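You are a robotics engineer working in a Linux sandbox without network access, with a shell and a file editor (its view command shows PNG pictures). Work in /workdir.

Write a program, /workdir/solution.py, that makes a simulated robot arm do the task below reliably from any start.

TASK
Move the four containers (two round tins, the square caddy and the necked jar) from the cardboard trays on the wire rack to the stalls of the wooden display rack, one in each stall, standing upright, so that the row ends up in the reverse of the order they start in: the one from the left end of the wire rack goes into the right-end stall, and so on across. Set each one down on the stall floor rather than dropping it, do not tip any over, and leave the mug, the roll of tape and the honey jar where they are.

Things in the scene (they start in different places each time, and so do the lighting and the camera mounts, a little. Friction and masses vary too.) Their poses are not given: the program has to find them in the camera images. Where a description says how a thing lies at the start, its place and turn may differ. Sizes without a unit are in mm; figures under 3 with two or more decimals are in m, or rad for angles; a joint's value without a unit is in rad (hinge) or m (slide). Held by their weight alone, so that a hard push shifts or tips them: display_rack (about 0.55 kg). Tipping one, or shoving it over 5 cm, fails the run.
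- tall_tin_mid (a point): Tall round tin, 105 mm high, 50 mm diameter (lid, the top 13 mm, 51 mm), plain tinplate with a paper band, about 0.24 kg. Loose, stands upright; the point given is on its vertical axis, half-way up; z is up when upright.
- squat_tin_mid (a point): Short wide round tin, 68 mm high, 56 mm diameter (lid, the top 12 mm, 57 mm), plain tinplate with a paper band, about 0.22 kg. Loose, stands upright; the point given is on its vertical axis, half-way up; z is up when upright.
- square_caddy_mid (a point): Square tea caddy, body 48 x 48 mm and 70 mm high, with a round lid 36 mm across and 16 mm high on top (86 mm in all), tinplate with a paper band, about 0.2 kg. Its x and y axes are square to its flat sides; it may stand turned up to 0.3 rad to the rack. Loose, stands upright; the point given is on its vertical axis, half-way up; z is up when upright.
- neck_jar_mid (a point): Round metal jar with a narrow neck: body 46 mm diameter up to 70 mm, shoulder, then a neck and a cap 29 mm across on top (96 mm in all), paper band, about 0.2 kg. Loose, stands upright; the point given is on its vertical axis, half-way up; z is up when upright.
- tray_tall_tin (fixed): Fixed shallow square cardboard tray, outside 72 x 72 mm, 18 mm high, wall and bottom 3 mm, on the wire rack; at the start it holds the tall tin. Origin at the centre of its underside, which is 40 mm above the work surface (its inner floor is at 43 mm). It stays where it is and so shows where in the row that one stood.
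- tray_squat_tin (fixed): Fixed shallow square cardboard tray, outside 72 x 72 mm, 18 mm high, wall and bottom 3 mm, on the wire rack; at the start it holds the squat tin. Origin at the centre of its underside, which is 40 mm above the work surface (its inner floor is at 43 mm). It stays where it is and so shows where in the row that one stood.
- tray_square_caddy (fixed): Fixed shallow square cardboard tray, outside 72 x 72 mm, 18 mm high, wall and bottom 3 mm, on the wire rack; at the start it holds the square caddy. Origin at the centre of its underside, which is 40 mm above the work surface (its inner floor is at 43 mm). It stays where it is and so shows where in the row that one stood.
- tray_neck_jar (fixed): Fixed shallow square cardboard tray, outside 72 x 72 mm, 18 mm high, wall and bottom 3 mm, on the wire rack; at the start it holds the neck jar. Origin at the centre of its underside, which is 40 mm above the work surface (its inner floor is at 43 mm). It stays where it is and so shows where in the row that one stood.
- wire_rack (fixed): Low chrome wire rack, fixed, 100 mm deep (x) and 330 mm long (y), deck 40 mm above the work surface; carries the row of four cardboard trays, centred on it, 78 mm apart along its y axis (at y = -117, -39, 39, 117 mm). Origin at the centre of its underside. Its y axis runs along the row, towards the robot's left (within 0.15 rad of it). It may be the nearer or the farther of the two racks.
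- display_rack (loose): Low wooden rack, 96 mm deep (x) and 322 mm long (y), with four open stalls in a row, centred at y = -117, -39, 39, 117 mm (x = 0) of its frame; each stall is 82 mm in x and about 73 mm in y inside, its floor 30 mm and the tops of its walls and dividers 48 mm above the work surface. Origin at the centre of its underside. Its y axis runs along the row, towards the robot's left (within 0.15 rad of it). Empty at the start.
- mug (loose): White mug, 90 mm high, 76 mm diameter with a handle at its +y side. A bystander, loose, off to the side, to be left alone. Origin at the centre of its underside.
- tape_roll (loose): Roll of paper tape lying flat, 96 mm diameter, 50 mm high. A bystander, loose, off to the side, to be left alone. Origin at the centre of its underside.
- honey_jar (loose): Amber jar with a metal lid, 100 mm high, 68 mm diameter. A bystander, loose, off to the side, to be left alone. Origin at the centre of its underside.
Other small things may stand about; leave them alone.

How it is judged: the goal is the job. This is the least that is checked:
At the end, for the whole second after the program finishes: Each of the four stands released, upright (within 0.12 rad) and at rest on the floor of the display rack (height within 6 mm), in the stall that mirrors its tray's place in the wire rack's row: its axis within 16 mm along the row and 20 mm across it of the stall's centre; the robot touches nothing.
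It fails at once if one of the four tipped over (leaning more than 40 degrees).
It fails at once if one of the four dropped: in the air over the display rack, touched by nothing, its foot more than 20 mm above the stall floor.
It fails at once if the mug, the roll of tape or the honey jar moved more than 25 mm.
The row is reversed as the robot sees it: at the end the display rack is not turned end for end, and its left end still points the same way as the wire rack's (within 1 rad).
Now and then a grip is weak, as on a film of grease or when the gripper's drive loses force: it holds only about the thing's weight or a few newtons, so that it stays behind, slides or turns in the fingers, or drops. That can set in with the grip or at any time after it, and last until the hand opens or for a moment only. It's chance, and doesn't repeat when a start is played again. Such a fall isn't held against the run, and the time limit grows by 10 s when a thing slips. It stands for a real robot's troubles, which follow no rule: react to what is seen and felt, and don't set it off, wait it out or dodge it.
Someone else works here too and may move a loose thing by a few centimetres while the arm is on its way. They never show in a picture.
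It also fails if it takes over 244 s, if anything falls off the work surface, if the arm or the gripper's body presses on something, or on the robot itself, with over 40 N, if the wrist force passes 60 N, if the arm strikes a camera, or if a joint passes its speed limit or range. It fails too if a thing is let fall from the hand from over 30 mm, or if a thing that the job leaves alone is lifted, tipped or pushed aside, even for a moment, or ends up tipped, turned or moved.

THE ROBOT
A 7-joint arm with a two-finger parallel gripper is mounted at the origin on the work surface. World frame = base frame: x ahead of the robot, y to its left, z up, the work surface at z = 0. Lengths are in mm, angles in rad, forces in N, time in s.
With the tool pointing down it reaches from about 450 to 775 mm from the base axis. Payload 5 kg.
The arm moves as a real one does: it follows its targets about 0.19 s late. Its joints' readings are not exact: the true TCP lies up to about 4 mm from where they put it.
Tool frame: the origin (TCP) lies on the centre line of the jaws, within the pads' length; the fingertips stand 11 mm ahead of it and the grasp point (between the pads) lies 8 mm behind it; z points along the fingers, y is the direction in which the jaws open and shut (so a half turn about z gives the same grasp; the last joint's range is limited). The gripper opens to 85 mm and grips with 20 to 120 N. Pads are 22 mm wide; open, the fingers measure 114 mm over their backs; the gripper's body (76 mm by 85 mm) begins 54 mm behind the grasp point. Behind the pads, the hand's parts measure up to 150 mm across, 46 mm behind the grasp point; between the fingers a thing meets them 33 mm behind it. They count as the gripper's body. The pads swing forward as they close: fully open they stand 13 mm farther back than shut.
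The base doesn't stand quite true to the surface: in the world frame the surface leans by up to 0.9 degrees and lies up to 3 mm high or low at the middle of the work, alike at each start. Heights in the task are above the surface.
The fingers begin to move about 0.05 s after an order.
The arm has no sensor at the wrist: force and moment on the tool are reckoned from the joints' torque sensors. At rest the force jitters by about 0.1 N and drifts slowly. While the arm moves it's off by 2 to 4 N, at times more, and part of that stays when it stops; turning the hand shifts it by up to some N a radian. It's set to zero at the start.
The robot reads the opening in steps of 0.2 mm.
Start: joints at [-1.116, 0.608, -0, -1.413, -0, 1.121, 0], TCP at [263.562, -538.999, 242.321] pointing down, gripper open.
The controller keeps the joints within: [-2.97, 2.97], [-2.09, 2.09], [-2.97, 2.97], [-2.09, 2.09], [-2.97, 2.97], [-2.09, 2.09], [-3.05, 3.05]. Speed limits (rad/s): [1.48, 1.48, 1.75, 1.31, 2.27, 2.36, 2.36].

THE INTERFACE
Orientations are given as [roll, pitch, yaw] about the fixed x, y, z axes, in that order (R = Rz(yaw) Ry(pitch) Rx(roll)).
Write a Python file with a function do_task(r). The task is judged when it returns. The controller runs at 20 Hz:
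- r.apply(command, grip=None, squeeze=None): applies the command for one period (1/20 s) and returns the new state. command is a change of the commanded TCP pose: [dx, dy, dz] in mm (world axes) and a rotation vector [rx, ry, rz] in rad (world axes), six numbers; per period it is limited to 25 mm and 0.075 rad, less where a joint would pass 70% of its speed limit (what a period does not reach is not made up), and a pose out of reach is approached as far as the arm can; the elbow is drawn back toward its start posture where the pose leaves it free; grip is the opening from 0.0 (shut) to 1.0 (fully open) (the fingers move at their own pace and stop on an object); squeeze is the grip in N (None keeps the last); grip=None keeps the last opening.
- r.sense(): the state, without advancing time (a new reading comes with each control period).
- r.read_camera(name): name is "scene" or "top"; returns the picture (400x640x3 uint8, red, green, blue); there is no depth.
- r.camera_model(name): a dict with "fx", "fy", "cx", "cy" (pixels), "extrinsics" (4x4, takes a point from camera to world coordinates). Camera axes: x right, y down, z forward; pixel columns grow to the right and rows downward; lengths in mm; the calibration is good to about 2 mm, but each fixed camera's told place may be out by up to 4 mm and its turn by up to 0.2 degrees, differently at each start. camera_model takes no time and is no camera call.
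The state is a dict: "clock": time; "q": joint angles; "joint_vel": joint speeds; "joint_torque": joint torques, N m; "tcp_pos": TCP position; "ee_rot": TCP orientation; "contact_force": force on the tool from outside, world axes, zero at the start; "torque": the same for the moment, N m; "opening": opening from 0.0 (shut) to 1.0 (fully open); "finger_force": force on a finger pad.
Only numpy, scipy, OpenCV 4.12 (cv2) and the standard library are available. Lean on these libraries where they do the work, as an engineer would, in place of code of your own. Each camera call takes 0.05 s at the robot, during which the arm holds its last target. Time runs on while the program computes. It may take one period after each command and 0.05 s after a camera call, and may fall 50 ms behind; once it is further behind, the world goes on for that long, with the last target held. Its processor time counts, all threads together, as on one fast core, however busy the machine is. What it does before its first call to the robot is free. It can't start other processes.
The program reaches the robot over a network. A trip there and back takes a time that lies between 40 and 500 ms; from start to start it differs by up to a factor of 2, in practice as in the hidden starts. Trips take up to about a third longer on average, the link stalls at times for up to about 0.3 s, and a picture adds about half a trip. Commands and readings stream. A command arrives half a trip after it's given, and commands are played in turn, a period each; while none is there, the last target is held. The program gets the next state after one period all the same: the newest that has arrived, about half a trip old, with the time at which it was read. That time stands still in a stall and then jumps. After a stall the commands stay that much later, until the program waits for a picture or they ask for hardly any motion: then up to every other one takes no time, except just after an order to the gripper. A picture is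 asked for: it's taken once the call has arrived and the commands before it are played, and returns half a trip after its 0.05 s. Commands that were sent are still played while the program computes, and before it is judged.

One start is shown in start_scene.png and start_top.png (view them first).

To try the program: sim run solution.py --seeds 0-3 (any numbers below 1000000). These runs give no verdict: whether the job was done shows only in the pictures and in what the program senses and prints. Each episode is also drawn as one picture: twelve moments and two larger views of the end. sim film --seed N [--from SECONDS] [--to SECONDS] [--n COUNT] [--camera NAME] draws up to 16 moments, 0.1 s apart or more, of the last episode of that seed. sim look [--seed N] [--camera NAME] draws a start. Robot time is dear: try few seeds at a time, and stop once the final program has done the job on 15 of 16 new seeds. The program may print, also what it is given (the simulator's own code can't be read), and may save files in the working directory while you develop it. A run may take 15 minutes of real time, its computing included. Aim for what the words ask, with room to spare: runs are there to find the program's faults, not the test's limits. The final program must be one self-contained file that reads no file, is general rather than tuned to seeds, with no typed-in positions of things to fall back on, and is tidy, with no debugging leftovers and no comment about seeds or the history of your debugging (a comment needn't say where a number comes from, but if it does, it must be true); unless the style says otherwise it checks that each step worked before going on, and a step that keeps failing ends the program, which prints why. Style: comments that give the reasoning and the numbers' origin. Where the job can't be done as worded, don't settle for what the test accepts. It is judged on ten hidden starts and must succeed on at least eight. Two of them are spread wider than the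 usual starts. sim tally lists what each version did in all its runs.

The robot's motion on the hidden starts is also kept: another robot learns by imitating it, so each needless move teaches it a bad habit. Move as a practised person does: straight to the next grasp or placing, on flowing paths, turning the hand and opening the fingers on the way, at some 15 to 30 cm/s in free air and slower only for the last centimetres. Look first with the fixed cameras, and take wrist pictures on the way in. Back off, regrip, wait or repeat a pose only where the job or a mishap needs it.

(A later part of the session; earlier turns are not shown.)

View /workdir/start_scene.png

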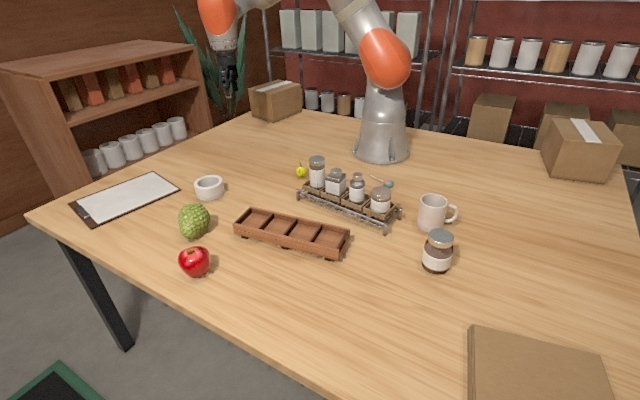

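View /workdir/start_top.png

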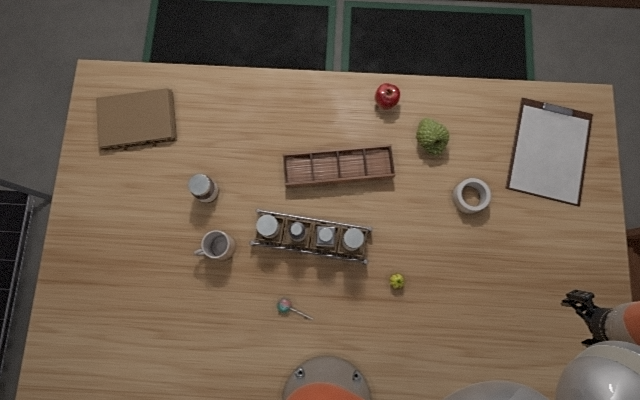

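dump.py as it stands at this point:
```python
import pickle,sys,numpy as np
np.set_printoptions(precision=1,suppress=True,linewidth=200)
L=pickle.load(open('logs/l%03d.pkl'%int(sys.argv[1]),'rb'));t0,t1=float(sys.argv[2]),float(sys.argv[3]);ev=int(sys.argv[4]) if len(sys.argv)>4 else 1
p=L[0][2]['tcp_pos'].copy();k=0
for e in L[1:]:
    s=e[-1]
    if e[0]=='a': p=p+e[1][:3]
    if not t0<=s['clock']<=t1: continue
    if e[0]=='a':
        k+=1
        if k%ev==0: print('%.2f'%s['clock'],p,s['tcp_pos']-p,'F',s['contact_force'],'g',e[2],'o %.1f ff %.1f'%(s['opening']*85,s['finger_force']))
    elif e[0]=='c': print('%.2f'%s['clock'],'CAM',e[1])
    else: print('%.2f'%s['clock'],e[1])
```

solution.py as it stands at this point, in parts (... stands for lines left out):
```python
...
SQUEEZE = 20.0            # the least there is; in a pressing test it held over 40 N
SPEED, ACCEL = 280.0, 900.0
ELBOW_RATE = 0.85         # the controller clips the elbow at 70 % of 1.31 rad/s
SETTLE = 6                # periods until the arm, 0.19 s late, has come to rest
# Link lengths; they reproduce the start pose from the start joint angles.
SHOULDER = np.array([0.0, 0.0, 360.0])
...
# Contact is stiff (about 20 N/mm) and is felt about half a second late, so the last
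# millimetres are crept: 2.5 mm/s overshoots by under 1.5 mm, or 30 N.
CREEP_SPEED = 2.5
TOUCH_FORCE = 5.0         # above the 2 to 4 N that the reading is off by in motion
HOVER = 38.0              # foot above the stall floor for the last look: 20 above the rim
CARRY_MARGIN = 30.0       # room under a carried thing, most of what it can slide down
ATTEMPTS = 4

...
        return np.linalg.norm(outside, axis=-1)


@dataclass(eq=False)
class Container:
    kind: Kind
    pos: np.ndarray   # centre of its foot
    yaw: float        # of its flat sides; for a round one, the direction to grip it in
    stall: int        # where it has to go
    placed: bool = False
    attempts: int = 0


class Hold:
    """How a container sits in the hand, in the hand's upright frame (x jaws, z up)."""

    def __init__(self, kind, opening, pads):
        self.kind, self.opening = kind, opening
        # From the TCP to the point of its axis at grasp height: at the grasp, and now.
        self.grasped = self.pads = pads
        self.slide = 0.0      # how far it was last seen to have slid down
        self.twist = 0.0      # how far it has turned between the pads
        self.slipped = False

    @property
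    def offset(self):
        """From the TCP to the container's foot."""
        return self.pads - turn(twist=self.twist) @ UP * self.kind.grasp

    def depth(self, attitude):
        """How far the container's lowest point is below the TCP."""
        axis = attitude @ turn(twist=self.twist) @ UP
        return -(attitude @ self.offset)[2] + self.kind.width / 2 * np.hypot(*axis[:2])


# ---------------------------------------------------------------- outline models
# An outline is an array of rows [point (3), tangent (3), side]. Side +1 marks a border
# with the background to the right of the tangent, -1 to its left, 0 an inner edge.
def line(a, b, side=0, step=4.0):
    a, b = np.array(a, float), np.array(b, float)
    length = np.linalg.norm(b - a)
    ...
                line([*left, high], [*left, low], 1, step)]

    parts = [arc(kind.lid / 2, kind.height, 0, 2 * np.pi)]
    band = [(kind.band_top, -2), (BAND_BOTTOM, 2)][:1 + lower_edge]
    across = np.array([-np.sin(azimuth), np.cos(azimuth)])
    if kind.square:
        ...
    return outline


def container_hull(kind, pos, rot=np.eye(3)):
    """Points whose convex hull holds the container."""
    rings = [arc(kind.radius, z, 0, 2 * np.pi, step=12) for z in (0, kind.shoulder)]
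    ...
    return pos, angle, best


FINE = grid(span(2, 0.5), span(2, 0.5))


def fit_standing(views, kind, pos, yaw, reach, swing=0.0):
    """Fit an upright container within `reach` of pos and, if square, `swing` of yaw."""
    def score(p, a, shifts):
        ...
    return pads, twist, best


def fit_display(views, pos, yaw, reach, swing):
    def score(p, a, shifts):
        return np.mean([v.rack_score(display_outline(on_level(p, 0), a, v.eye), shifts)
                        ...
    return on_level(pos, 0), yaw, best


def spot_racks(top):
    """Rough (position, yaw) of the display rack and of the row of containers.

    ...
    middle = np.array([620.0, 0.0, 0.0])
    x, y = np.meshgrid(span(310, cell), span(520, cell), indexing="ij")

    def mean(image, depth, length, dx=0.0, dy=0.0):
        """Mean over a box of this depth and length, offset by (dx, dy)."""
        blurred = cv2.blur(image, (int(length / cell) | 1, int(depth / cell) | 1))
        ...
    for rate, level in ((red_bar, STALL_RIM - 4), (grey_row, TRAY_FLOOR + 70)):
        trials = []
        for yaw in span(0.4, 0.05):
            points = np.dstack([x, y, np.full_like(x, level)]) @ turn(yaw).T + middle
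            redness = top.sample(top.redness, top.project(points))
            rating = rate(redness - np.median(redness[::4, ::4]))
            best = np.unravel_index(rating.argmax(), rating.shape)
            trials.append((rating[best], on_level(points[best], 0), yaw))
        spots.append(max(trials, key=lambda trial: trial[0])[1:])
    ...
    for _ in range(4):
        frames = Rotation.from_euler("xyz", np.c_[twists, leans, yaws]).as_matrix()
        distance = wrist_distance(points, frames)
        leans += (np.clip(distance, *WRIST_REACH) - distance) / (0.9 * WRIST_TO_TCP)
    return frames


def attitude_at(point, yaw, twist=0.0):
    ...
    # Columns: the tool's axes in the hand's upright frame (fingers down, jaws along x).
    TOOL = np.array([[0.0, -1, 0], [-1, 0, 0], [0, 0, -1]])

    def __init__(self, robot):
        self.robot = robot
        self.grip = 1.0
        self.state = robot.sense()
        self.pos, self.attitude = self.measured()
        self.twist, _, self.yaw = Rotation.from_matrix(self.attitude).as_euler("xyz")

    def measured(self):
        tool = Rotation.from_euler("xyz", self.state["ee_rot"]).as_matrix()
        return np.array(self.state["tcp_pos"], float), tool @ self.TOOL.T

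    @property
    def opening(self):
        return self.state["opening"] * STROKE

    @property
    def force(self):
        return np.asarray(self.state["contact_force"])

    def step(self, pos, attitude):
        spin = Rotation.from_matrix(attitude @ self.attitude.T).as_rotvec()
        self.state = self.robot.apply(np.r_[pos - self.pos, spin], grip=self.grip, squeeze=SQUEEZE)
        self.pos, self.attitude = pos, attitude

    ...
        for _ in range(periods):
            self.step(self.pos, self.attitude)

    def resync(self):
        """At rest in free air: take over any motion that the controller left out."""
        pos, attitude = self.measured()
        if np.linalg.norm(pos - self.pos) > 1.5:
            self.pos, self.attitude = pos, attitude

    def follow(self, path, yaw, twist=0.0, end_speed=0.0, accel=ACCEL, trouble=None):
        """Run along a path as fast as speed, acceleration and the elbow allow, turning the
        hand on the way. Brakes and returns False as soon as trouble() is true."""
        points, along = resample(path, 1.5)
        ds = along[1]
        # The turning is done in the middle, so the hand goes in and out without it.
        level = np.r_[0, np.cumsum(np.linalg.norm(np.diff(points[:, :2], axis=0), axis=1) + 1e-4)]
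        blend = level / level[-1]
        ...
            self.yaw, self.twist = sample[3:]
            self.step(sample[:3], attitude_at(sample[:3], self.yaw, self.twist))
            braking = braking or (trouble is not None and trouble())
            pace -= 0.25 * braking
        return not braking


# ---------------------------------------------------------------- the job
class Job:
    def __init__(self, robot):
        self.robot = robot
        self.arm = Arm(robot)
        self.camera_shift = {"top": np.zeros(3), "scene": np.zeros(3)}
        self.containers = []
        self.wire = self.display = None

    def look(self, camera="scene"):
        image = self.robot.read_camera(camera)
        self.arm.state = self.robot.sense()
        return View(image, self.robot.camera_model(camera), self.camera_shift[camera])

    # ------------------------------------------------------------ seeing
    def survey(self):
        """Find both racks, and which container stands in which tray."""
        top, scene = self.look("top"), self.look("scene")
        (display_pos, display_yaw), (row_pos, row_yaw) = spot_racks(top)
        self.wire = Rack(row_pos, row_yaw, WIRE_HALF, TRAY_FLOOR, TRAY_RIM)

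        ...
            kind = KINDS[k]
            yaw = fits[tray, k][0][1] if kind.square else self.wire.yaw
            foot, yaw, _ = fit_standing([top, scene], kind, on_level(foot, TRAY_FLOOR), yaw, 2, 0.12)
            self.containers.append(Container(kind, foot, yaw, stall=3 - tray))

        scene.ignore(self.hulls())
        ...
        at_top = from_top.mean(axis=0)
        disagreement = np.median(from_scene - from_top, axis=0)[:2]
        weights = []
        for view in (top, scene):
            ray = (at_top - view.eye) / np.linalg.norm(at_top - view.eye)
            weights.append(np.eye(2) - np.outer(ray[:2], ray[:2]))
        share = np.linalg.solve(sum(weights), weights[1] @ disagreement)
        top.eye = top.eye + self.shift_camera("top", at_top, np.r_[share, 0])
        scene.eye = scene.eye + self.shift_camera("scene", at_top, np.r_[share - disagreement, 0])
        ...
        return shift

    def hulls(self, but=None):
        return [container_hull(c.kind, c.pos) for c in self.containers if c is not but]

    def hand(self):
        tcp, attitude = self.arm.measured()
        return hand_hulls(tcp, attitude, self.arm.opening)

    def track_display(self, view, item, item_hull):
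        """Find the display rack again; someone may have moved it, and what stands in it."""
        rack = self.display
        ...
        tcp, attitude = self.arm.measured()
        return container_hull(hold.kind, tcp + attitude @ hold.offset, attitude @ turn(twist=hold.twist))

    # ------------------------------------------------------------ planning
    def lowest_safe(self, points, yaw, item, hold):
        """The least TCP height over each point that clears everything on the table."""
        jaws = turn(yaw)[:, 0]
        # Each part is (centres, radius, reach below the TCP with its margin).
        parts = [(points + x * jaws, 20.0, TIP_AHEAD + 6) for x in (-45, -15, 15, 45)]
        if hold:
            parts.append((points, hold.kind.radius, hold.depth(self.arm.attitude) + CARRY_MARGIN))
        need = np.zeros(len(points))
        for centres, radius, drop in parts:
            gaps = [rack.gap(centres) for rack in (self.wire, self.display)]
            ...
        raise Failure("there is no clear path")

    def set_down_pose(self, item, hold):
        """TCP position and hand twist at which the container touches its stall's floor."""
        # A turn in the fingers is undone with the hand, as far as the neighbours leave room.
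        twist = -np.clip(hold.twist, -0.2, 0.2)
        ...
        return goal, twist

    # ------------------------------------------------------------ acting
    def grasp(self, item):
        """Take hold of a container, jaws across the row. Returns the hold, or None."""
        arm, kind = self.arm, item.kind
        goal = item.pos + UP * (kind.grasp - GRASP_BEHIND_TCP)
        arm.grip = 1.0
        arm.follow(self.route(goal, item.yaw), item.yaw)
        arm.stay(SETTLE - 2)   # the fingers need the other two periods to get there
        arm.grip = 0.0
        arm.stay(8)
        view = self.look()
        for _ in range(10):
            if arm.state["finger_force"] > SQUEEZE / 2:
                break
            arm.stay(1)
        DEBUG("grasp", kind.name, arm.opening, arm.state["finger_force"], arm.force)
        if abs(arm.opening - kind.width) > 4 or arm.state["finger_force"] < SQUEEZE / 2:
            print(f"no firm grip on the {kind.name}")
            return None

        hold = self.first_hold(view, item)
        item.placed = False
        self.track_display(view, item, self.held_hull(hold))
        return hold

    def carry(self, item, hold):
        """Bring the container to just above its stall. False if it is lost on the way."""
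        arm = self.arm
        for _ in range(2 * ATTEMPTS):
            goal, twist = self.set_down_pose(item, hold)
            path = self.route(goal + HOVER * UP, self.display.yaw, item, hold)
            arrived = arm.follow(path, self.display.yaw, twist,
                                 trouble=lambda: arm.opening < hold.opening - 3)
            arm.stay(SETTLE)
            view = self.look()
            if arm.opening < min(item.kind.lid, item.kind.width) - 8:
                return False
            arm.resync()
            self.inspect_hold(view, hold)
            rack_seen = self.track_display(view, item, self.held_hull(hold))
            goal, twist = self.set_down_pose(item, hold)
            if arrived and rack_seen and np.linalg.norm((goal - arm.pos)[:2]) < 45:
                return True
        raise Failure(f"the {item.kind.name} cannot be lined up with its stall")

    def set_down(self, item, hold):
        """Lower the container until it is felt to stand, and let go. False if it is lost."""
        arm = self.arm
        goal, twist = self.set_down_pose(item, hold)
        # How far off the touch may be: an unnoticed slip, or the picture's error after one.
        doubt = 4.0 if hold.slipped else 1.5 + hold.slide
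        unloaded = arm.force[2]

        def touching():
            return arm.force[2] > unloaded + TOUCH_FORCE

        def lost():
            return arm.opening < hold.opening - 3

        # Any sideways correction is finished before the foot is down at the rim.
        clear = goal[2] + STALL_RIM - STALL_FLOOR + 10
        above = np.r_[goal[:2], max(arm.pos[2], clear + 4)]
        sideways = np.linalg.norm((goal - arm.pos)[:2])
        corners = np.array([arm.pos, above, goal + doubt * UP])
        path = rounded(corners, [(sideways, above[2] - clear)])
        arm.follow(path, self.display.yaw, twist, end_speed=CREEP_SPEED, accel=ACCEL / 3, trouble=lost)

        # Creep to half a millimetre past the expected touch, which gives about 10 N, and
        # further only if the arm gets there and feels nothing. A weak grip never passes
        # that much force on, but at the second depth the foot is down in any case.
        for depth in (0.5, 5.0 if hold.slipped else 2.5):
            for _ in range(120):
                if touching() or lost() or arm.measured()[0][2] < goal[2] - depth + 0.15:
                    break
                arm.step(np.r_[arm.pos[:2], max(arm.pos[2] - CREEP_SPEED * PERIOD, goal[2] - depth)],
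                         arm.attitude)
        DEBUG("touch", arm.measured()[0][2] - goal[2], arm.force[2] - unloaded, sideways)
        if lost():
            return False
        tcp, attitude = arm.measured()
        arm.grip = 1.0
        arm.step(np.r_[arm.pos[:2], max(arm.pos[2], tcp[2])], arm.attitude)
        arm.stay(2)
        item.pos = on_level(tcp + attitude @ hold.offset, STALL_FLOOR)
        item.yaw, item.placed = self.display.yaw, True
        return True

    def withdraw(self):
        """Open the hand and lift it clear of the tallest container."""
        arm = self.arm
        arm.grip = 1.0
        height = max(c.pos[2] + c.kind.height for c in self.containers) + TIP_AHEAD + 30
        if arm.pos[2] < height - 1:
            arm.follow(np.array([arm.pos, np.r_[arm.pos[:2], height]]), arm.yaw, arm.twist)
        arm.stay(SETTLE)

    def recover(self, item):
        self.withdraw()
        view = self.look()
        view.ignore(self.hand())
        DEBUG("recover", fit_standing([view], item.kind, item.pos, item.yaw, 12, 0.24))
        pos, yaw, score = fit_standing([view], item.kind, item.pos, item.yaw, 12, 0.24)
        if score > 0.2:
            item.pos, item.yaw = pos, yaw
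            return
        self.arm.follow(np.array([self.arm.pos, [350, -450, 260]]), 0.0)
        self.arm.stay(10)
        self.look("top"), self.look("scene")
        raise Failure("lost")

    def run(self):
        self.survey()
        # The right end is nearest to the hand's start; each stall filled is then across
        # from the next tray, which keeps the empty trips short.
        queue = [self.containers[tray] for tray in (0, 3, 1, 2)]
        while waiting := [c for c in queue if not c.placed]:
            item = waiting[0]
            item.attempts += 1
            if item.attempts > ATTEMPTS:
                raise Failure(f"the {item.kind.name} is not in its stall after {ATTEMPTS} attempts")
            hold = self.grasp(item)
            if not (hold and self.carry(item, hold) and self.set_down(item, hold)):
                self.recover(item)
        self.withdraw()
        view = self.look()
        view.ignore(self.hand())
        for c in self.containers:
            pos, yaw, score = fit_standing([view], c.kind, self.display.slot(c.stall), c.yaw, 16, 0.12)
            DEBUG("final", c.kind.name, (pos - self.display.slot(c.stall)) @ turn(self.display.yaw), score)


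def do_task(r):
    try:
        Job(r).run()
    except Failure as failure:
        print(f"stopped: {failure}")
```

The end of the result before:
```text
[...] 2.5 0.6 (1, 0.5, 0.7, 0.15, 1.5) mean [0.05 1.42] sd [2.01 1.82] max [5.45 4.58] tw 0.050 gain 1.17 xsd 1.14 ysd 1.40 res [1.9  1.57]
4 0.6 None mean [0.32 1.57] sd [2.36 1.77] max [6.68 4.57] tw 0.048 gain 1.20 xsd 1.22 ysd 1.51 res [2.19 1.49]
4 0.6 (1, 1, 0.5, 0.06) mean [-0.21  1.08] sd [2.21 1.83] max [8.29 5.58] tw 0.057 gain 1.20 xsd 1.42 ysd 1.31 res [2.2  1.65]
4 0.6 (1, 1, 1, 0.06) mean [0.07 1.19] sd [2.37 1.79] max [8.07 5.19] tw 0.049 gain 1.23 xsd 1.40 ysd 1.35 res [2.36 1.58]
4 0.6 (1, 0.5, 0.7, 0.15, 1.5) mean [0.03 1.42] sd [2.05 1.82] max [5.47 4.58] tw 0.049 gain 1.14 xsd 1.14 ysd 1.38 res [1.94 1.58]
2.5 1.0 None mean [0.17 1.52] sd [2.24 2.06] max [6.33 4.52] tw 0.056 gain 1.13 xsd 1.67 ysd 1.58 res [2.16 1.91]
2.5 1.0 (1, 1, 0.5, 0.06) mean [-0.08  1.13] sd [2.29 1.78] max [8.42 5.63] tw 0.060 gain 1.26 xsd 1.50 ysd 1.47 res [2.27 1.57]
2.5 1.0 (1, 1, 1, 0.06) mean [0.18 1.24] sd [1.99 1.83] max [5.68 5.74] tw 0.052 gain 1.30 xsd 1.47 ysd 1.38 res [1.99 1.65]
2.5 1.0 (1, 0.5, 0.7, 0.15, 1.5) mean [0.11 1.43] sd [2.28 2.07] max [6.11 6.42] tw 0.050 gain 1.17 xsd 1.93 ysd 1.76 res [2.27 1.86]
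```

```bash
cd /workdir; python3 - <<'E'
import pickle,numpy as np
np.set_printoptions(precision=0,suppress=True)
for n,t,c in ((1,15.3,(659,61)),(9,7.4,(659,61)),(5,6.1,(473,-7)),(10,4.2,(473,-7)),(17,6.7,(625,-96)),(18,6.9,(430,-136))):
    L=pickle.load(open('logs/l%03d.pkl'%n,'rb'));T=np.array([e[-1]['clock'] for e in L]);P=np.array([e[-1]['tcp_pos'] for e in L])
    o=[]
    for dt in (-.5,0,.5):
        p=np.array([np.interp(t+dt,T,P[:,i]) for i in range(3)])-[*c,0];o.append((p,round(np.linalg.norm(p))))
    print(n,t,o,[round(e[-1]['clock'],1) for e in L if e[0]=='c'][:6])
E
```

```text
1 15.3 [(array([ 14., 107., 216.]), 241), (array([ 14., 107., 177.]), 207), (array([ 14., 107., 122.]), 163)] [0.5, 1.1, 5.2, 8.4, 14.2, 15.8]
9 7.4 [(array([-117., -144.,  229.]), 295), (array([-61., -22., 191.]), 202), (array([-10.,  90., 149.]), 175)] [0.5, 1.1, 4.7, 8.6, 14.2, 16.7]
5 6.1 [(array([ 232., -109.,  191.]), 320), (array([ 238., -104.,  161.]), 306), (array([ 238., -104.,  121.]), 286)] [0.4, 0.9]
10 4.2 [(array([ 156., -183.,  204.]), 316), (array([ 232., -109.,  164.]), 304), (array([ 238., -103.,  117.]), 285)] [0.4, 0.9, 5.2, 8.4, 13.6, 16.8]
17 6.7 [(array([-101.,   13.,  211.]), 234), (array([-16.,  99., 168.]), 195), (array([ -1., 115., 144.]), 184)] [0.3, 0.8, 4.6, 7.3, 12.4, 15.6]
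18 6.9 [(array([110.,  17., 245.]), 269), (array([ 17.,  89., 180.]), 201), (array([-12., 110., 148.]), 185)] [0.3, 0.8, 4.7, 7.6, 13.1, 16.4]
```

```bash
cd /workdir; for n in 18 17 13 20; do python3 dump.py $n 0 40 1000 | grep track | sed 's/np.float[0-9]*//g; s/array//g' | cut -c1-170; echo; done
```

```text
4.80 ('track', ([ 0.8,  3. , -0. ]), (0.0), (0.41298786), ([ 1.5,  3.8, -0. ]), (0.41825524), (0.7028985507246377))
7.68 ('track', ([-3., -3.,  0.]), (-0.018000000000000002), (0.15490654), ([-16.5,  -8.2,   0.1]), (0.5263626), (0.7644927536231885))
13.22 ('track', ([0. , 0.8, 0. ]), (0.0), (0.4092115), ([0. , 0.8, 0. ]), (0.4092115), (0.6231884057971014))
16.47 ('track', ([0., 0., 0.]), (0.0), (0.50157773), ([0., 0., 0.]), (0.50157773), (0.7427536231884058))
21.68 ('track', ([ 0.8, -0.8,  0. ]), (0.0), (0.37982187), ([ 0.8, -0.8,  0. ]), (0.37982187), (0.5072463768115942))
24.06 ('track', ([ 1.5, -0.8,  0. ]), (0.006000000000000005), (0.4106577), ([ 1.5, -0.8,  0. ]), (0.4106577), (0.572463768115942))
28.91 ('track', ([0.8, 0.8, 0. ]), (0.0), (0.24740377), ([0.8, 0.8, 0. ]), (0.24740377), (0.3623188405797102))
31.72 ('track', ([ 1.5, -1.5,  0. ]), (0.011999999999999997), (0.31720462), ([ 1.5, -1.5,  0. ]), (0.31720462), (0.4347826086956522))

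4.79 ('track', ([ 0., -3.,  0.]), (0.0), (0.6474803), ([ 0., -3.,  0.]), (0.6473942), (1.0))
7.46 ('track', ([ 3.,  3., -0.]), (0.018000000000000002), (0.04891043), ([ 9.8, 12. , -0.1]), (0.62946534), (0.8913043478260869))
12.51 ('track', ([-0.8,  0. , -0. ]), (0.0), (0.5675337), ([-0.8,  0. , -0. ]), (0.5675337), (0.8804347826086957))
15.67 ('track', ([-0.8,  0. , -0. ]), (0.0), (0.50784004), ([-0.8,  0. , -0. ]), (0.50784004), (0.8043478260869565))
20.87 ('track', ([0., 0., 0.]), (0.0), (0.49509674), ([0., 0., 0.]), (0.49509674), (0.7681159420289855))
23.07 ('track', ([ 0. , -0.8,  0. ]), (0.005999999999999998), (0.35658893), ([ 0. , -0.8,  0. ]), (0.35658893), (0.6340579710144927))
27.79 ('track', ([0.8, 0. , 0. ]), (0.0), (0.3227063), ([0.8, 0. , 0. ]), (0.3227063), (0.6014492753623188))
30.50 ('track', ([ 0.8, -0.8,  0. ]), (0.005999999999999998), (0.2168157), ([ 0.8, -0.8,  0. ]), (0.2168157), (0.4492753623188406))

5.86 ('track', ([-0.8,  2.2, -0. ]), (-0.011999999999999997), (0.29206938), ([-0.8,  2.2, -0. ]), (0.29201055), (0.7101449275362319))
9.12 ('track', ([ 0.8,  2.2, -0. ]), (0.0), (0.29740912), ([ 0.8,  2.2, -0. ]), (0.29724497), (0.7101449275362319))
14.44 ('track', ([ 2.2,  0.8, -0. ]), (-0.011999999999999997), (0.20069002), ([ 2.2,  0.8, -0. ]), (0.20051014), (0.46739130434782605))
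17.85 ('track', ([ 0.8,  0.8, -0. ]), (0.006000000000000005), (0.23732005), ([ 0.8,  0.8, -0. ]), (0.23732005), (0.6159420289855073))
22.93 ('track', ([ 0.8,  1.5, -0. ]), (0.0), (0.14289084), ([ 0.8,  1.5, -0. ]), (0.14277749), (0.49275362318840576))
25.48 ('track', ([ 0.8,  0.8, -0. ]), (0.0), (0.19592683), ([ 0.8,  0.8, -0. ]), (0.19592683), (0.5181159420289856))
30.52 ('track', ([ 2.2,  0.8, -0. ]), (0.006000000000000005), (0.13842748), ([ 2.2,  0.8, -0. ]), (0.13846914), (0.39855072463768115))
33.08 ('track', ([ 2.2,  0.8, -0. ]), (0.0), (0.23371574), ([ 2.2,  0.8, -0. ]), (0.23366447), (0.605072463768116))

5.27 ('track', ([ 0.8, -0.8,  0. ]), (0.006000000000000005), (0.84391), ([ 0.8, -0.8,  0. ]), (0.84391), (1.0))
8.71 ('track', ([ 0.8,  0. , -0. ]), (0.0), (0.83253646), ([ 0.8,  0. , -0. ]), (0.83253646), (0.8840579710144928))
13.82 ('track', ([ 0.,  0., -0.]), (0.0), (0.79989666), ([ 0.,  0., -0.]), (0.79989666), (0.9021739130434783))
16.74 ('track', ([ 0.,  0., -0.]), (0.0), (0.69525105), ([ 0.,  0., -0.]), (0.69525105), (0.8043478260869565))
21.58 ('track', ([ 0. , -0.8,  0. ]), (0.006000000000000005), (0.58779806), ([ 0. , -0.8,  0. ]), (0.58779806), (0.7572463768115942))
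24.52 ('track', ([ 0.8,  0. , -0. ]), (0.006000000000000005), (0.5381105), ([ 0.8,  0. , -0. ]), (0.5381105), (0.6557971014492754))
29.36 ('track', ([ 0.8,  0. , -0. ]), (0.006000000000000005), (0.4895463), ([ 0.8,  0. , -0. ]), (0.4895463), (0.6485507246376812))
31.62 ('track', ([ 0.8,  0. , -0. ]), (0.006000000000000005), (0.3606481), ([ 0.8,  0. , -0. ]), (0.3606481), (0.5036231884057971))
```

```bash
cd /workdir; python3 - <<'E'
s=open('solution.py').read()
def rep(a,b):
    global s
    assert s.count(a)==1,(s.count(a),a)
    s=s.replace(a,b)
def between(a,b,new):
    global s
    i=s.index(a);j=s.index(b,i);s=s[:i]+new+s[j:]
rep("band = [(kind.band_top, -2), (BAND_BOTTOM, 2)]","band = [(kind.band_top, -1), (BAND_BOTTOM, 1)]")
rep('''SETTLE = 6                # periods until the arm, 0.19 s late, has come to rest''','''SETTLE = 7                # periods until the arm, 0.19 s late, has come to rest''')
rep('''TOUCH_FORCE = 5.0         # above the 2 to 4 N that the reading is off by in motion
''','''TOUCH_FORCE = 5.0         # above the 2 to 4 N that the reading is off by in motion
SLIP_DIP = 2.5            # the pad force wanders by 1.5 N; in a slip it fell by 5 N or more
''')
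between('@dataclass(eq=False)\nclass Container','    def depth','''@dataclass(eq=False)
class Container:
    kind: Kind
    pos: np.ndarray       # centre of its foot
    yaw: float            # of its flat sides; for a round one, the direction to grip it in
    stall: int            # where it has to go
    clarity: float        # its fit's score in the first scene picture, as a yardstick
    tilt: tuple = (0.0, 0.0)   # lean and twist, if it has come to rest against a wall
    placed: bool = False
    attempts: int = 0

    @property
    def rot(self):
        return turn(self.yaw, *self.tilt)

    @property
    def hull(self):
        return container_hull(self.kind, self.pos, self.rot)


@dataclass
class Hold:
    """How a container sits in the hand, in the hand's upright frame (x jaws, z up)."""
    kind: Kind
    opening: float
    pads: np.ndarray      # from the TCP to the point of its axis that was grasped
    twist: float          # how far it is turned between the pads
    slide: float = 0.0    # how far it is seen to have slid down since
    unsure: bool = False  # its height in the hand is known from pictures only

    @property
    def offset(self):
        """From the TCP to the container's foot, leaving out the slide."""
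        return self.pads - turn(twist=self.twist) @ UP * self.kind.grasp

''')
rep('''"""How far the container's lowest point is below the TCP."""''','''"""How far the container's lowest point is below the TCP, leaving out the slide."""''')
rep("def container_hull(kind, pos, rot=np.eye(3)):","def container_hull(kind, pos, rot):")
between('def fit_standing','def fit_display','''def fit_standing(views, kind, pos, yaw, reach, swing=0.0, tilt=(0.0, 0.0)):
    """Fit a container within `reach` of pos and, if it is square, within `swing` of yaw."""
    def score(p, a, shifts):
        return np.mean([v.container_score(container_outline(kind, p, turn(a, *tilt), v.eye), shifts)
                        for v in views], axis=0)

    swing *= kind.square
    return search(score, pos, yaw, [(grid(span(reach, 2), span(reach, 2)), span(swing, 0.12)),
                                    (FINE, span(min(swing, 0.09), 0.03))])


def fit_held(view, kind, pads, attitude, twist, shifts, axes):
    """Fit a container between the pads, trying shifts along two axes.

    `pads` is the point of its axis at grasp height; that point and the score are returned.
    The fine search does without the band's lower edge.
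    """
    rot = attitude @ turn(twist=twist)

    def scorer(lower_edge):
        return lambda p, _, trials: view.container_score(
            container_outline(kind, p - rot @ UP * kind.grasp, rot, view.eye, lower_edge), trials)

    pads, _, best = search(scorer(True), pads, 0.0, [(grid(*shifts, axes), [0.0])])
    pads, _, _ = search(scorer(False), pads, 0.0, [(grid(span(2, 0.5), span(4, 0.5), axes), [0.0])])
    return pads, best


''')
between('def spot_racks','    def mean(image','''def table_map(level, yaw=0.0):
    """A grid of points, CELL apart, that covers the arm's reach at a given height."""
    x, y = np.meshgrid(span(310, CELL), span(520, CELL), indexing="ij")
    return np.dstack([x, y, np.full_like(x, level)]) @ turn(yaw).T + [620.0, 0.0, 0.0]


def redness_map(top, points):
    """Redness at these points, relative to the table's."""
    redness = top.sample(top.redness, top.project(points))
    return redness - np.median(redness[::4, ::4])


def spot_racks(top):
    """Rough (position, yaw) of the display rack and of the row of containers.

    The top picture is resampled to a map of the table, once for each trial yaw. The
    display rack is a red bar on it and the containers a grey one.
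    """
''')
s=s.replace('/ cell','/ CELL')
rep('''            points = np.dstack([x, y, np.full_like(x, level)]) @ turn(yaw).T + middle
            redness = top.sample(top.redness, top.project(points))
            rating = rate(redness - np.median(redness[::4, ::4]))
''','''            points = table_map(level, yaw)
            rating = rate(redness_map(top, points))
''')
rep('''FINE = grid(span(2, 0.5), span(2, 0.5))
''','''FINE = grid(span(2, 0.5), span(2, 0.5))
CELL = 4.0   # of the table maps; a pixel of the top picture is about 3 mm
''')
rep('''        leans += (np.clip(distance, *WRIST_REACH) - distance) / (0.9 * WRIST_TO_TCP)
''','''        leans += (np.clip(distance, *WRIST_REACH) - distance) / (0.9 * WRIST_TO_TCP)
        leans = np.clip(leans, -0.2, 0.2)   # under half of what tips the tall tin over
''')
between('''    def __init__(self, robot):
        self.robot = robot
        self.grip = 1.0''','    def measured','''    def __init__(self, robot):
        self.robot = robot
        self.grip = 1.0
        self.state = robot.sense()
        self.pos, self.attitude = self.measured()
        self.twist, _, self.yaw = Rotation.from_matrix(self.attitude).as_euler("xyz")
        self.watch_grip()

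    def watch_grip(self):
        """Start afresh to look out for a dip in the pad force, the mark of a slip."""
        self.firmest, self.slip_felt = self.pad_force, False

    def take(self, state):
        self.state = state
        self.firmest = max(self.firmest, self.pad_force)
        self.slip_felt |= self.pad_force < self.firmest - SLIP_DIP

''')
rep('''    @property
    def force(self):
        return np.asarray(self.state["contact_force"])
''','''    @property
    def pad_force(self):
        return self.state["finger_force"]

    @property
    def upward_force(self):
        return self.state["contact_force"][2]
''')
rep("self.state = self.robot.apply(np.r_[pos - self.pos, spin], grip=self.grip, squeeze=SQUEEZE)","self.take(self.robot.apply(np.r_[pos - self.pos, spin], grip=self.grip, squeeze=SQUEEZE))")
rep('''    def resync(self):''','''    def set_height(self, z):
        self.step(np.r_[self.pos[:2], z], self.attitude)

    def resync(self):''')
rep('''    def follow(self, path, yaw, twist=0.0, end_speed=0.0, accel=ACCEL, trouble=None):
        """Run along a path as fast as speed, acceleration and the elbow allow, turning the
        hand on the way. Brakes and returns False as soon as trouble() is true."""''','''    def follow(self, path, yaw, twist=0.0, end_speed=0.0, accel=ACCEL, trouble=None, brake=4):
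        """Run along a path as fast as speed, acceleration and the elbow allow, turning the
        hand on the way. Once trouble() is true, stops in `brake` periods and returns False."""''')
rep("pace -= 0.25 * braking","pace -= braking / brake")
rep("        # The turning is done in the middle, so the hand goes in and out without it.","        # The hand turns as it travels across, so it goes straight in and out.")
rep('''        self.wire = self.display = None
''','''        self.wire = self.display = None
        self.parked = self.arm.pos, self.arm.yaw   # hides nothing from the top camera
        self.first_top = None
''')
rep("        self.arm.state = self.robot.sense()\n","        self.arm.take(self.robot.sense())\n")
rep('''        (display_pos, display_yaw), (row_pos''','''        self.first_top = top
        (display_pos, display_yaw), (row_pos''')
rep("Container(kind, foot, yaw, stall=3 - tray))","Container(kind, foot, yaw, 3 - tray, fits[tray, k][1][2]))")
rep("[container_hull(c.kind, c.pos) for c in self.containers if c is not but]","[c.hull for c in self.containers if c is not but]")
between('    def track_display','    # ------------------------------------------------------------ planning','''    def track_display(self, views):
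        """Find the display rack again; someone may have moved it, and what stands in it.

        Returns True only if it is seen, and seen where it was.
        """
        rack = self.display
        seen = np.mean([v.visible(display_outline(rack.pos, rack.yaw, v.eye)) for v in views])
        pos, yaw, score = fit_display(views, rack.pos, rack.yaw, 0, 0)
        elsewhere = fit_display(views, rack.pos, rack.yaw, 48, 0.15)
        DEBUG("track", pos - rack.pos, yaw - rack.yaw, score, elsewhere[0] - rack.pos, elsewhere[2], seen)
        moved = elsewhere[2] > 1.25 * score
        if moved:
            pos, yaw, score = elsewhere
        else:   # a half-hidden view only fine-tunes the pose
            trust = seen ** 2 / 2
            pos, yaw = rack.pos + trust * (pos - rack.pos), rack.yaw + trust * (yaw - rack.yaw)
        if score < 0.12 * seen:   # good fits score at least twice that
            return False
        for c in self.containers:
            if c.placed:
                c.pos = on_level(pos + turn(yaw) @ rack.local(c.pos), STALL_FLOOR)
                c.yaw += yaw - rack.yaw
        rack.pos, rack.yaw = pos, yaw
        if moved:
            print("the display rack has been moved")
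        return not moved

    def track_display_past_hand(self, view, item, hold):
        tcp, attitude = self.arm.measured()
        held = container_hull(hold.kind, tcp + attitude @ hold.offset - hold.slide * UP, attitude)
        view.ignore(self.hand() + self.hulls(but=item) + [held])
        return self.track_display([view])

    def first_hold(self, view, item):
        """Measure a fresh grasp, and use it to correct the cameras against the hand."""
        kind = item.kind
        tcp, attitude = self.arm.measured()
        view.ignore(self.hand())
        # The pads have squared it up with the hand, except about the jaws' own axis, and its
        # lowest point is still on the floor: its height in the hand is known exactly.
        twist = item.tilt[1]
        axis = attitude @ turn(twist=twist) @ UP
        floor = item.pos[2] - kind.width / 2 * np.hypot(*item.rot[:2, 2])
        height = floor + kind.width / 2 * np.hypot(*axis[:2]) + axis[2] * kind.grasp
        centred = tcp + attitude[:, 2] * (height - tcp[2]) / attitude[2, 2]
        jaws, row, _ = turn(self.arm.yaw).T
        pads, score = fit_held(view, kind, centred, attitude, twist,
                               (span(12, 2), span(12, 2)), np.array([row, jaws]))
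        DEBUG("inhand", (pads - tcp) @ attitude, score)
        # Along the jaws it is truly centred, so what is seen there is error: partly the
        # cameras', partly this one fit's. Along the row the survey counts as much as the fit.
        error = 0.6 * ((pads - centred) @ jaws) * jaws
        self.shift_camera("top", pads, -error)
        view.eye = view.eye + self.shift_camera("scene", pads, -error)
        for thing in (self.wire, self.display, *self.containers):
            thing.pos = thing.pos - error
        pads = pads - error - 0.5 * ((pads - centred) @ row) * row
        return Hold(kind, self.arm.opening, (pads - tcp) @ attitude, twist, unsure=any(item.tilt))

    def inspect_hold(self, view, hold):
        """See whether the container has slid or turned between the pads."""
        arm = self.arm
        tcp, attitude = arm.measured()
        view.ignore(self.hand())

        def fit(twist):   # the pads leave it free only along the row and downwards
            return *fit_held(view, hold.kind, tcp + attitude @ hold.pads, attitude, twist,
                             (span(10, 2), np.arange(-44.0, 5, 2)), attitude.T[1:]), twist

        pads, score, twist = fit(hold.twist)
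        felt = arm.slip_felt or arm.opening < hold.opening - 0.7
        # By chance alone a turned outline fits up to a quarter better than the true one.
        turned = max(map(fit, span(0.35, 0.07)), key=lambda result: result[1])
        if turned[1] > 1.35 * score:
            pads, score, twist = turned
        change = (pads - tcp) @ attitude - hold.pads
        DEBUG("hold", change, twist, score, turned[1] / score, felt)
        # The fit scatters by about 2 mm, so sideways it is only averaged in.
        hold.pads = hold.pads + [0, change[1] * (0.3 if twist == hold.twist else 1), 0]
        hold.slide = max(-change[2], 0.0)
        if felt or hold.slide > 3 or twist != hold.twist:
            print(f"the {hold.kind.name} has slipped: {hold.slide:.0f} mm down, turned {twist:.2f} rad")
            hold.unsure = True
        hold.twist, hold.opening = twist, arm.opening
        arm.watch_grip()

    def seen_standing(self, view, item, pos, yaw, reach):
        """If the scene picture clearly shows the container upright near pos, note its pose."""
        view.ignore(self.hand())
        pos, yaw, score = fit_standing([view], item.kind, pos, yaw, reach, 0.24)
        DEBUG("seen", item.kind.name, self.display.local(pos), score / item.clarity)
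        # The arm's shadow takes away up to half the score; an empty place gets less than that.
        if score < 0.5 * item.clarity:
            return False
        item.pos, item.yaw, item.tilt = pos, yaw, (0.0, 0.0)
        return True

    def in_stall(self, item):
        """Whether it stands flat in its own stall; the walls stop a foot 13 mm off centre."""
        off = np.abs(self.display.local(item.pos)[:2] - [0, SLOTS[item.stall]])
        on_floor = abs(item.pos[2] - surface(item.pos) - STALL_FLOOR) < 2
        return on_floor and not any(item.tilt) and off[0] < 18 and off[1] < 14

    def floor_under(self, p):
        racks = [rack for rack in (self.wire, self.display) if rack.gap(p) == 0]
        return racks[0].floor if racks else 0.0

    def search_for(self, item, top, scene):
        """Find a container that may be anywhere, standing or leaning on a wall."""
        kind = item.kind
        # Try the grey blobs that are not the other containers, nor there from the start.
        points = table_map(STALL_FLOOR + 0.8 * kind.height)
        others = top.sample(top.cover(self.hulls(but=item)), top.project(points), cv2.INTER_NEAREST)
        grey, at_start = (cv2.blur(np.clip(-redness_map(v, points), 0, 0.12), (9, 9))
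                          for v in (top, self.first_top))
        near_racks = np.minimum(self.wire.gap(points), self.display.gap(points)) < 10
        bystanders = cv2.dilate(np.uint8((at_start > 0.06) & (self.wire.gap(points) > 25)), np.ones((21, 21)))
        grey[(others > 0) | ((bystanders > 0) & ~near_racks)] = 0
        for view in (top, scene):
            view.ignore([c.hull for c in self.containers
                         if c is not item and view is top])
        fits = []
        for _ in range(3):
            i, j = np.unravel_index(grey.argmax(), grey.shape)
            cv2.circle(grey, (int(j), int(i)), 12, 0, -1)
            spot = on_level(points[i, j], self.floor_under(points[i, j]))
            fits.append(fit_standing([top, scene], kind, spot, self.wire.yaw, 22, 0.72))
        pos, yaw, upright = max(fits, key=lambda result: result[2])

        # A wall 18 mm high props a foot up by 0.4 rad at most.
        def fit_leaning(tilt):
            axis = turn(yaw, *tilt) @ UP
            foot = on_level(pos - 0.7 * kind.height * axis,
                            self.floor_under(pos) + kind.width / 2 * np.hypot(*axis[:2]))
            return *fit_standing([top, scene], kind, foot, yaw, 10, 0.12, tilt), tilt

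        tilts = [(a, b) for a in span(0.39, 0.13) for b in span(0.39, 0.13) if 0 < np.hypot(a, b) < 0.42]
        best = max(map(fit_leaning, tilts), key=lambda result: result[2])
        DEBUG("search", kind.name, pos, upright, best[0], best[2], np.array(best[3]) * 10, item.clarity)
        if best[2] < 1.2 * upright:
            best = pos, yaw, upright, (0.0, 0.0)
        if best[2] < 0.2:
            raise Failure(f"the {kind.name} is not standing anywhere in reach; it may have fallen over")
        item.pos, item.yaw, _, item.tilt = best
        self.choose_jaws(item)

''')
rep('''    def lowest_safe''','''    def choose_jaws(self, item):
        """For a container that stands on the table, turn the jaws so the fingers have room."""
        if self.floor_under(item.pos) > 0 or any(item.tilt):
            return

        def room(yaw):
            fingers = item.pos + np.outer([-50, 50], turn(yaw)[:, 0])
            return min(self.wire.gap(fingers).min(), self.display.gap(fingers).min(), 25)

        # A quarter turn this way is within the last joint's range; the other way is not.
        item.yaw = max(item.yaw, item.yaw + np.pi / 2, key=room)

    def lowest_safe''')
rep("hold.depth(self.arm.attitude) + CARRY_MARGIN))","\n                          hold.depth(self.arm.attitude) + max(CARRY_MARGIN, hold.slide + 15)))")
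s=s.replace("hold.kind.radius, \n","hold.kind.radius,\n")
rep("touches its stall's floor.\"\"\"","touches its stall's floor,\n        if it has not slid.\"\"\"")
between('    def grasp(self, item)','def do_task','''    def grasp(self, item):
        """Take hold of a container, jaws across the row. Returns the hold, or None."""
        arm, kind = self.arm, item.kind
        goal = item.pos + item.rot @ UP * kind.grasp - GRASP_BEHIND_TCP * UP
        arm.grip = 1.0
        arm.follow(self.route(goal, item.yaw), item.yaw)
        arm.stay(SETTLE - 3)   # the rest passes before the fingers arrive
        for _ in range(2):
            arm.grip = 0.0
            arm.stay(8)        # 40 mm of closing takes 0.35 s
            view = self.look()
            DEBUG("grasp", kind.name, arm.opening, arm.pad_force, arm.state["contact_force"])
            if abs(arm.opening - kind.width) < 4 and arm.pad_force > 0.75 * SQUEEZE:
                arm.watch_grip()
                item.placed = False
                hold = self.first_hold(view, item)
                self.track_display_past_hand(view, item, hold)
                return hold
            print(f"no firm grip on the {kind.name}")
            if arm.opening < kind.width - 4:
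                break          # it is not between the pads, so gripping again won't help
            arm.grip = 1.0
            arm.stay(6)
        return None

    def deliver(self, item, hold):
        """Carry the container to its stall and stand it there. False if it is lost on the way."""
        arm = self.arm
        for _ in range(2 * ATTEMPTS):
            goal, twist = self.set_down_pose(item, hold)
            # If the fingers close further it has gone, or hangs by its cap: stop and see.
            arrived = arm.follow(self.route(goal + (HOVER + hold.slide) * UP, self.display.yaw, item, hold),
                                 self.display.yaw, twist, trouble=lambda: arm.opening < hold.opening - 3)
            arm.stay(SETTLE)
            view = self.look()
            if arm.opening < min(item.kind.lid, item.kind.width) - 8:
                print(f"the {item.kind.name} is no longer in the hand")
                return False
            arm.resync()
            self.inspect_hold(view, hold)
            if self.track_display_past_hand(view, item, hold) and arrived and self.set_down(item, hold):
                return True
        raise Failure(f"the {item.kind.name} cannot be set down in its stall")

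    def set_down(self, item, hold):
        """Lower the container until it is felt to stand, and let go.

        Returns False, with the hand still shut, if it slips or meets something on the way.
        """
        arm = self.arm
        goal, twist = self.set_down_pose(item, hold)
        expected = goal[2] + hold.slide
        # Room for a slide too small to notice, or for the picture's error after a known one.
        creep_from = expected + (5.0 if hold.unsure else 2.0)
        unloaded = arm.upward_force

        def height():
            return arm.measured()[0][2]

        def touching():
            return arm.upward_force > unloaded + TOUCH_FORCE

        def trouble():
            bumped = arm.upward_force > unloaded + 2 * TOUCH_FORCE
            return (height() > creep_from + 2 and (bumped or arm.slip_felt)) or arm.opening < hold.opening - 3

        # Any sideways correction is finished while the foot is still 10 mm above the rim.
        clear = expected + STALL_RIM - STALL_FLOOR + 10
        above = np.r_[goal[:2], max(arm.pos[2], clear + 4)]
        sideways = np.linalg.norm((goal - arm.pos)[:2])
        path = rounded(np.array([arm.pos, above, np.r_[goal[:2], creep_from]]), [(sideways, above[2] - clear)])
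        arm.follow(path, self.display.yaw, twist, CREEP_SPEED, ACCEL / 3, trouble, brake=1)

        # Creep to half a millimetre past the touch, which gives about 10 N, and further only
        # if the arm gets there and feels nothing. A grip that stays weak never passes that
        # much force on, but at the second depth the foot is down in any case.
        first = max(goal[2] - 0.5, expected - 6)
        for depth in (first, first - 2):
            deadline = arm.state["clock"] + 8
            while not (touching() or trouble() or height() < depth + 0.15 or arm.state["clock"] > deadline):
                arm.set_height(max(arm.pos[2] - CREEP_SPEED * PERIOD, depth))
        DEBUG("touch", height() - goal[2], arm.upward_force - unloaded, sideways, trouble())
        if trouble():
            # The command is ahead of the arm: call it back before the force builds up.
            arm.set_height(min(max(arm.pos[2], height()) + 2, arm.pos[2] + 20))
            return False

        tcp, attitude = arm.measured()
        felt_floor = touching() and abs(tcp[2] - goal[2]) < 1.5
        arm.grip = 1.0
        arm.set_height(max(arm.pos[2], tcp[2]))
        arm.stay(2)   # the pads are clear before the hand rises
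        item.pos = on_level(tcp + attitude @ hold.offset, STALL_FLOOR)
        item.yaw, item.tilt, item.placed = self.display.yaw, (0.0, 0.0), True
        # The floor, felt at just the height expected, shows that it stands there. After a
        # slip it takes a picture to be sure.
        if not felt_floor:
            self.check([item])
        return True

    def check(self, items):
        """Lift the open hand clear and see where these containers are."""
        arm = self.arm
        arm.grip = 1.0
        clear = max(c.pos[2] + c.kind.height for c in self.containers) + TIP_AHEAD + 25
        if arm.pos[2] < clear - 1:
            arm.follow(np.array([arm.pos, np.r_[arm.pos[:2], clear]]), arm.yaw, arm.twist)
        arm.stay(SETTLE)
        scene = self.look()
        scene.ignore(self.hand() + self.hulls())
        self.track_display([scene])
        missing = [c for c in items if not (
            self.seen_standing(scene, c, c.pos, c.yaw, 12)
            or self.seen_standing(scene, c, self.display.slot(c.stall), self.display.yaw, 14))]
        if missing:   # out of the top camera's way, to look with both
            arm.follow(self.route(*self.parked), self.parked[1])
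            arm.stay(SETTLE)
            top, scene = self.look("top"), self.look("scene")
            self.track_display([top, scene])
            for c in missing:
                self.search_for(c, top, scene)
        for c in items:
            c.placed = self.in_stall(c)

    def run(self):
        self.survey()
        # The right end is nearest to the hand's start; each stall filled is then across
        # from the next tray, which keeps the empty trips short.
        queue = [self.containers[tray] for tray in (0, 3, 1, 2)]
        while waiting := [c for c in queue if not c.placed]:
            item = waiting[0]
            item.attempts += 1
            if item.attempts > ATTEMPTS:
                raise Failure(f"the {item.kind.name} is not in its stall after {ATTEMPTS} attempts")
            hold = self.grasp(item)
            if not (hold and self.deliver(item, hold)):
                self.check([item])
            if all(c.placed for c in queue):
                self.check(queue)
        print("done: all four stand in their stalls, in reverse order")


''')
rep('''        for view in (top, scene):
            view.ignore([c.hull for c in self.containers
                         if c is not item and view is top])
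''','''        top.ignore(self.hulls(but=item))
''')
open('solution.py','w').write(s)
E
cat > seen.py <<'E'
import pickle,glob
import solution as S
from solution import *
S.DEBUG=lambda *a:None
np.set_printoptions(precision=2,suppress=True,linewidth=200)
for n in range(9,21):
    L=pickle.load(open('logs/l%03d.pkl'%n,'rb'));M=L[0][1];C=[e for e in L if e[0]=='c']
    class R:
        c=list(C)
        def sense(s): return L[0][2]
        def camera_model(s,c): return M[c]
        def read_camera(s,c): return s.c.pop(0)[2]
    J=Job(R());J.survey();first=View(C[1][2],M['scene'],J.camera_shift['scene'])
    e=[e for e in C if e[1]=='scene'][-1];v=View(e[2],M['scene'],J.camera_shift['scene']);J.arm.state=e[-1]
    es=[fit_standing([first],c.kind,J.display.slot(c.stall),J.display.yaw,14,.24)[2]/c.clarity for c in J.containers]
    v.ignore(J.hand());J.track_display([v])
    et=[fit_standing([v],c.kind,c.pos,c.yaw,12,.24)[2]/c.clarity for c in J.containers]
    ok=[fit_standing([v],c.kind,J.display.slot(c.stall),J.display.yaw,14,.24)[2]/c.clarity for c in J.containers]
    print(n,'clar',np.array([c.clarity for c in J.containers]),'empty stall',np.array(es),'empty tray',np.array(et),'there',np.array(ok))
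E
python3 seen.py
```

```text
the display rack has been moved
9 clar [0.1  0.27 0.33 0.31] empty stall [ 0.56  0.22 -0.06  0.26] empty tray [0.28 0.03 0.33 0.25] there [3.41 1.51 1.14 0.99]
the display rack has been moved
10 clar [0.38 0.46 0.45 0.34] empty stall [-0.02 -0.04  0.07  0.05] empty tray [ 0.07 -0.02  0.06  0.14] there [1.19 1.09 0.96 0.86]
11 clar [0.37 0.37 0.38 0.36] empty stall [ 0.18 -0.07 -0.14  0.06] empty tray [0.1  0.07 0.1  0.24] there [0.81 0.87 0.83 0.69]
12 clar [0.24 0.22 0.28 0.34] empty stall [ 0.16  0.2   0.14 -0.01] empty tray [0.06 0.12 0.15 0.09] there [1.42 1.57 1.28 1.06]
13 clar [0.38 0.4  0.42 0.34] empty stall [ 0.12 -0.04 -0.05  0.05] empty tray [ 0.09  0.07 -0.    0.16] there [1.08 1.04 0.96 0.79]
14 clar [0.24 0.31 0.37 0.44] empty stall [ 0.24 -0.03  0.26 -0.04] empty tray [0.2  0.06 0.16 0.24] there [1.13 1.42 1.12 0.7 ]
the display rack has been moved
15 clar [0.23 0.28 0.28 0.26] empty stall [ 0.1   0.14 -0.13  0.14] empty tray [0.17 0.11 0.14 0.43] there [1.56 1.45 1.03 0.27]
16 clar [0.2  0.17 0.33 0.34] empty stall [0.01 0.21 0.09 0.01] empty tray [ 0.    0.38  0.11 -0.01] there [1.57 1.53 0.56 0.36]
the display rack has been moved
17 clar [0.2  0.25 0.17 0.28] empty stall [0.15 0.22 0.33 0.01] empty tray [0.12 0.06 0.36 0.08] there [1.52 1.24 1.26 0.65]
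the display rack has been moved
18 clar [0.25 0.27 0.31 0.36] empty stall [-0.04  0.07 -0.12  0.03] empty tray [0.01 0.2  0.07 0.25] there [1.58 1.   1.16 0.87]
19 clar [0.18 0.26 0.24 0.19] empty stall [ 0.13  0.24 -0.    0.15] empty tray [0.06 0.11 0.1  0.35] there [1.52 1.53 0.97 1.17]
20 clar [0.22 0.23 0.26 0.44] empty stall [-0.04  0.13  0.11  0.12] empty tray [0.34 0.3  0.24 0.2 ] there [2.15 1.85 1.61 0.76]
```

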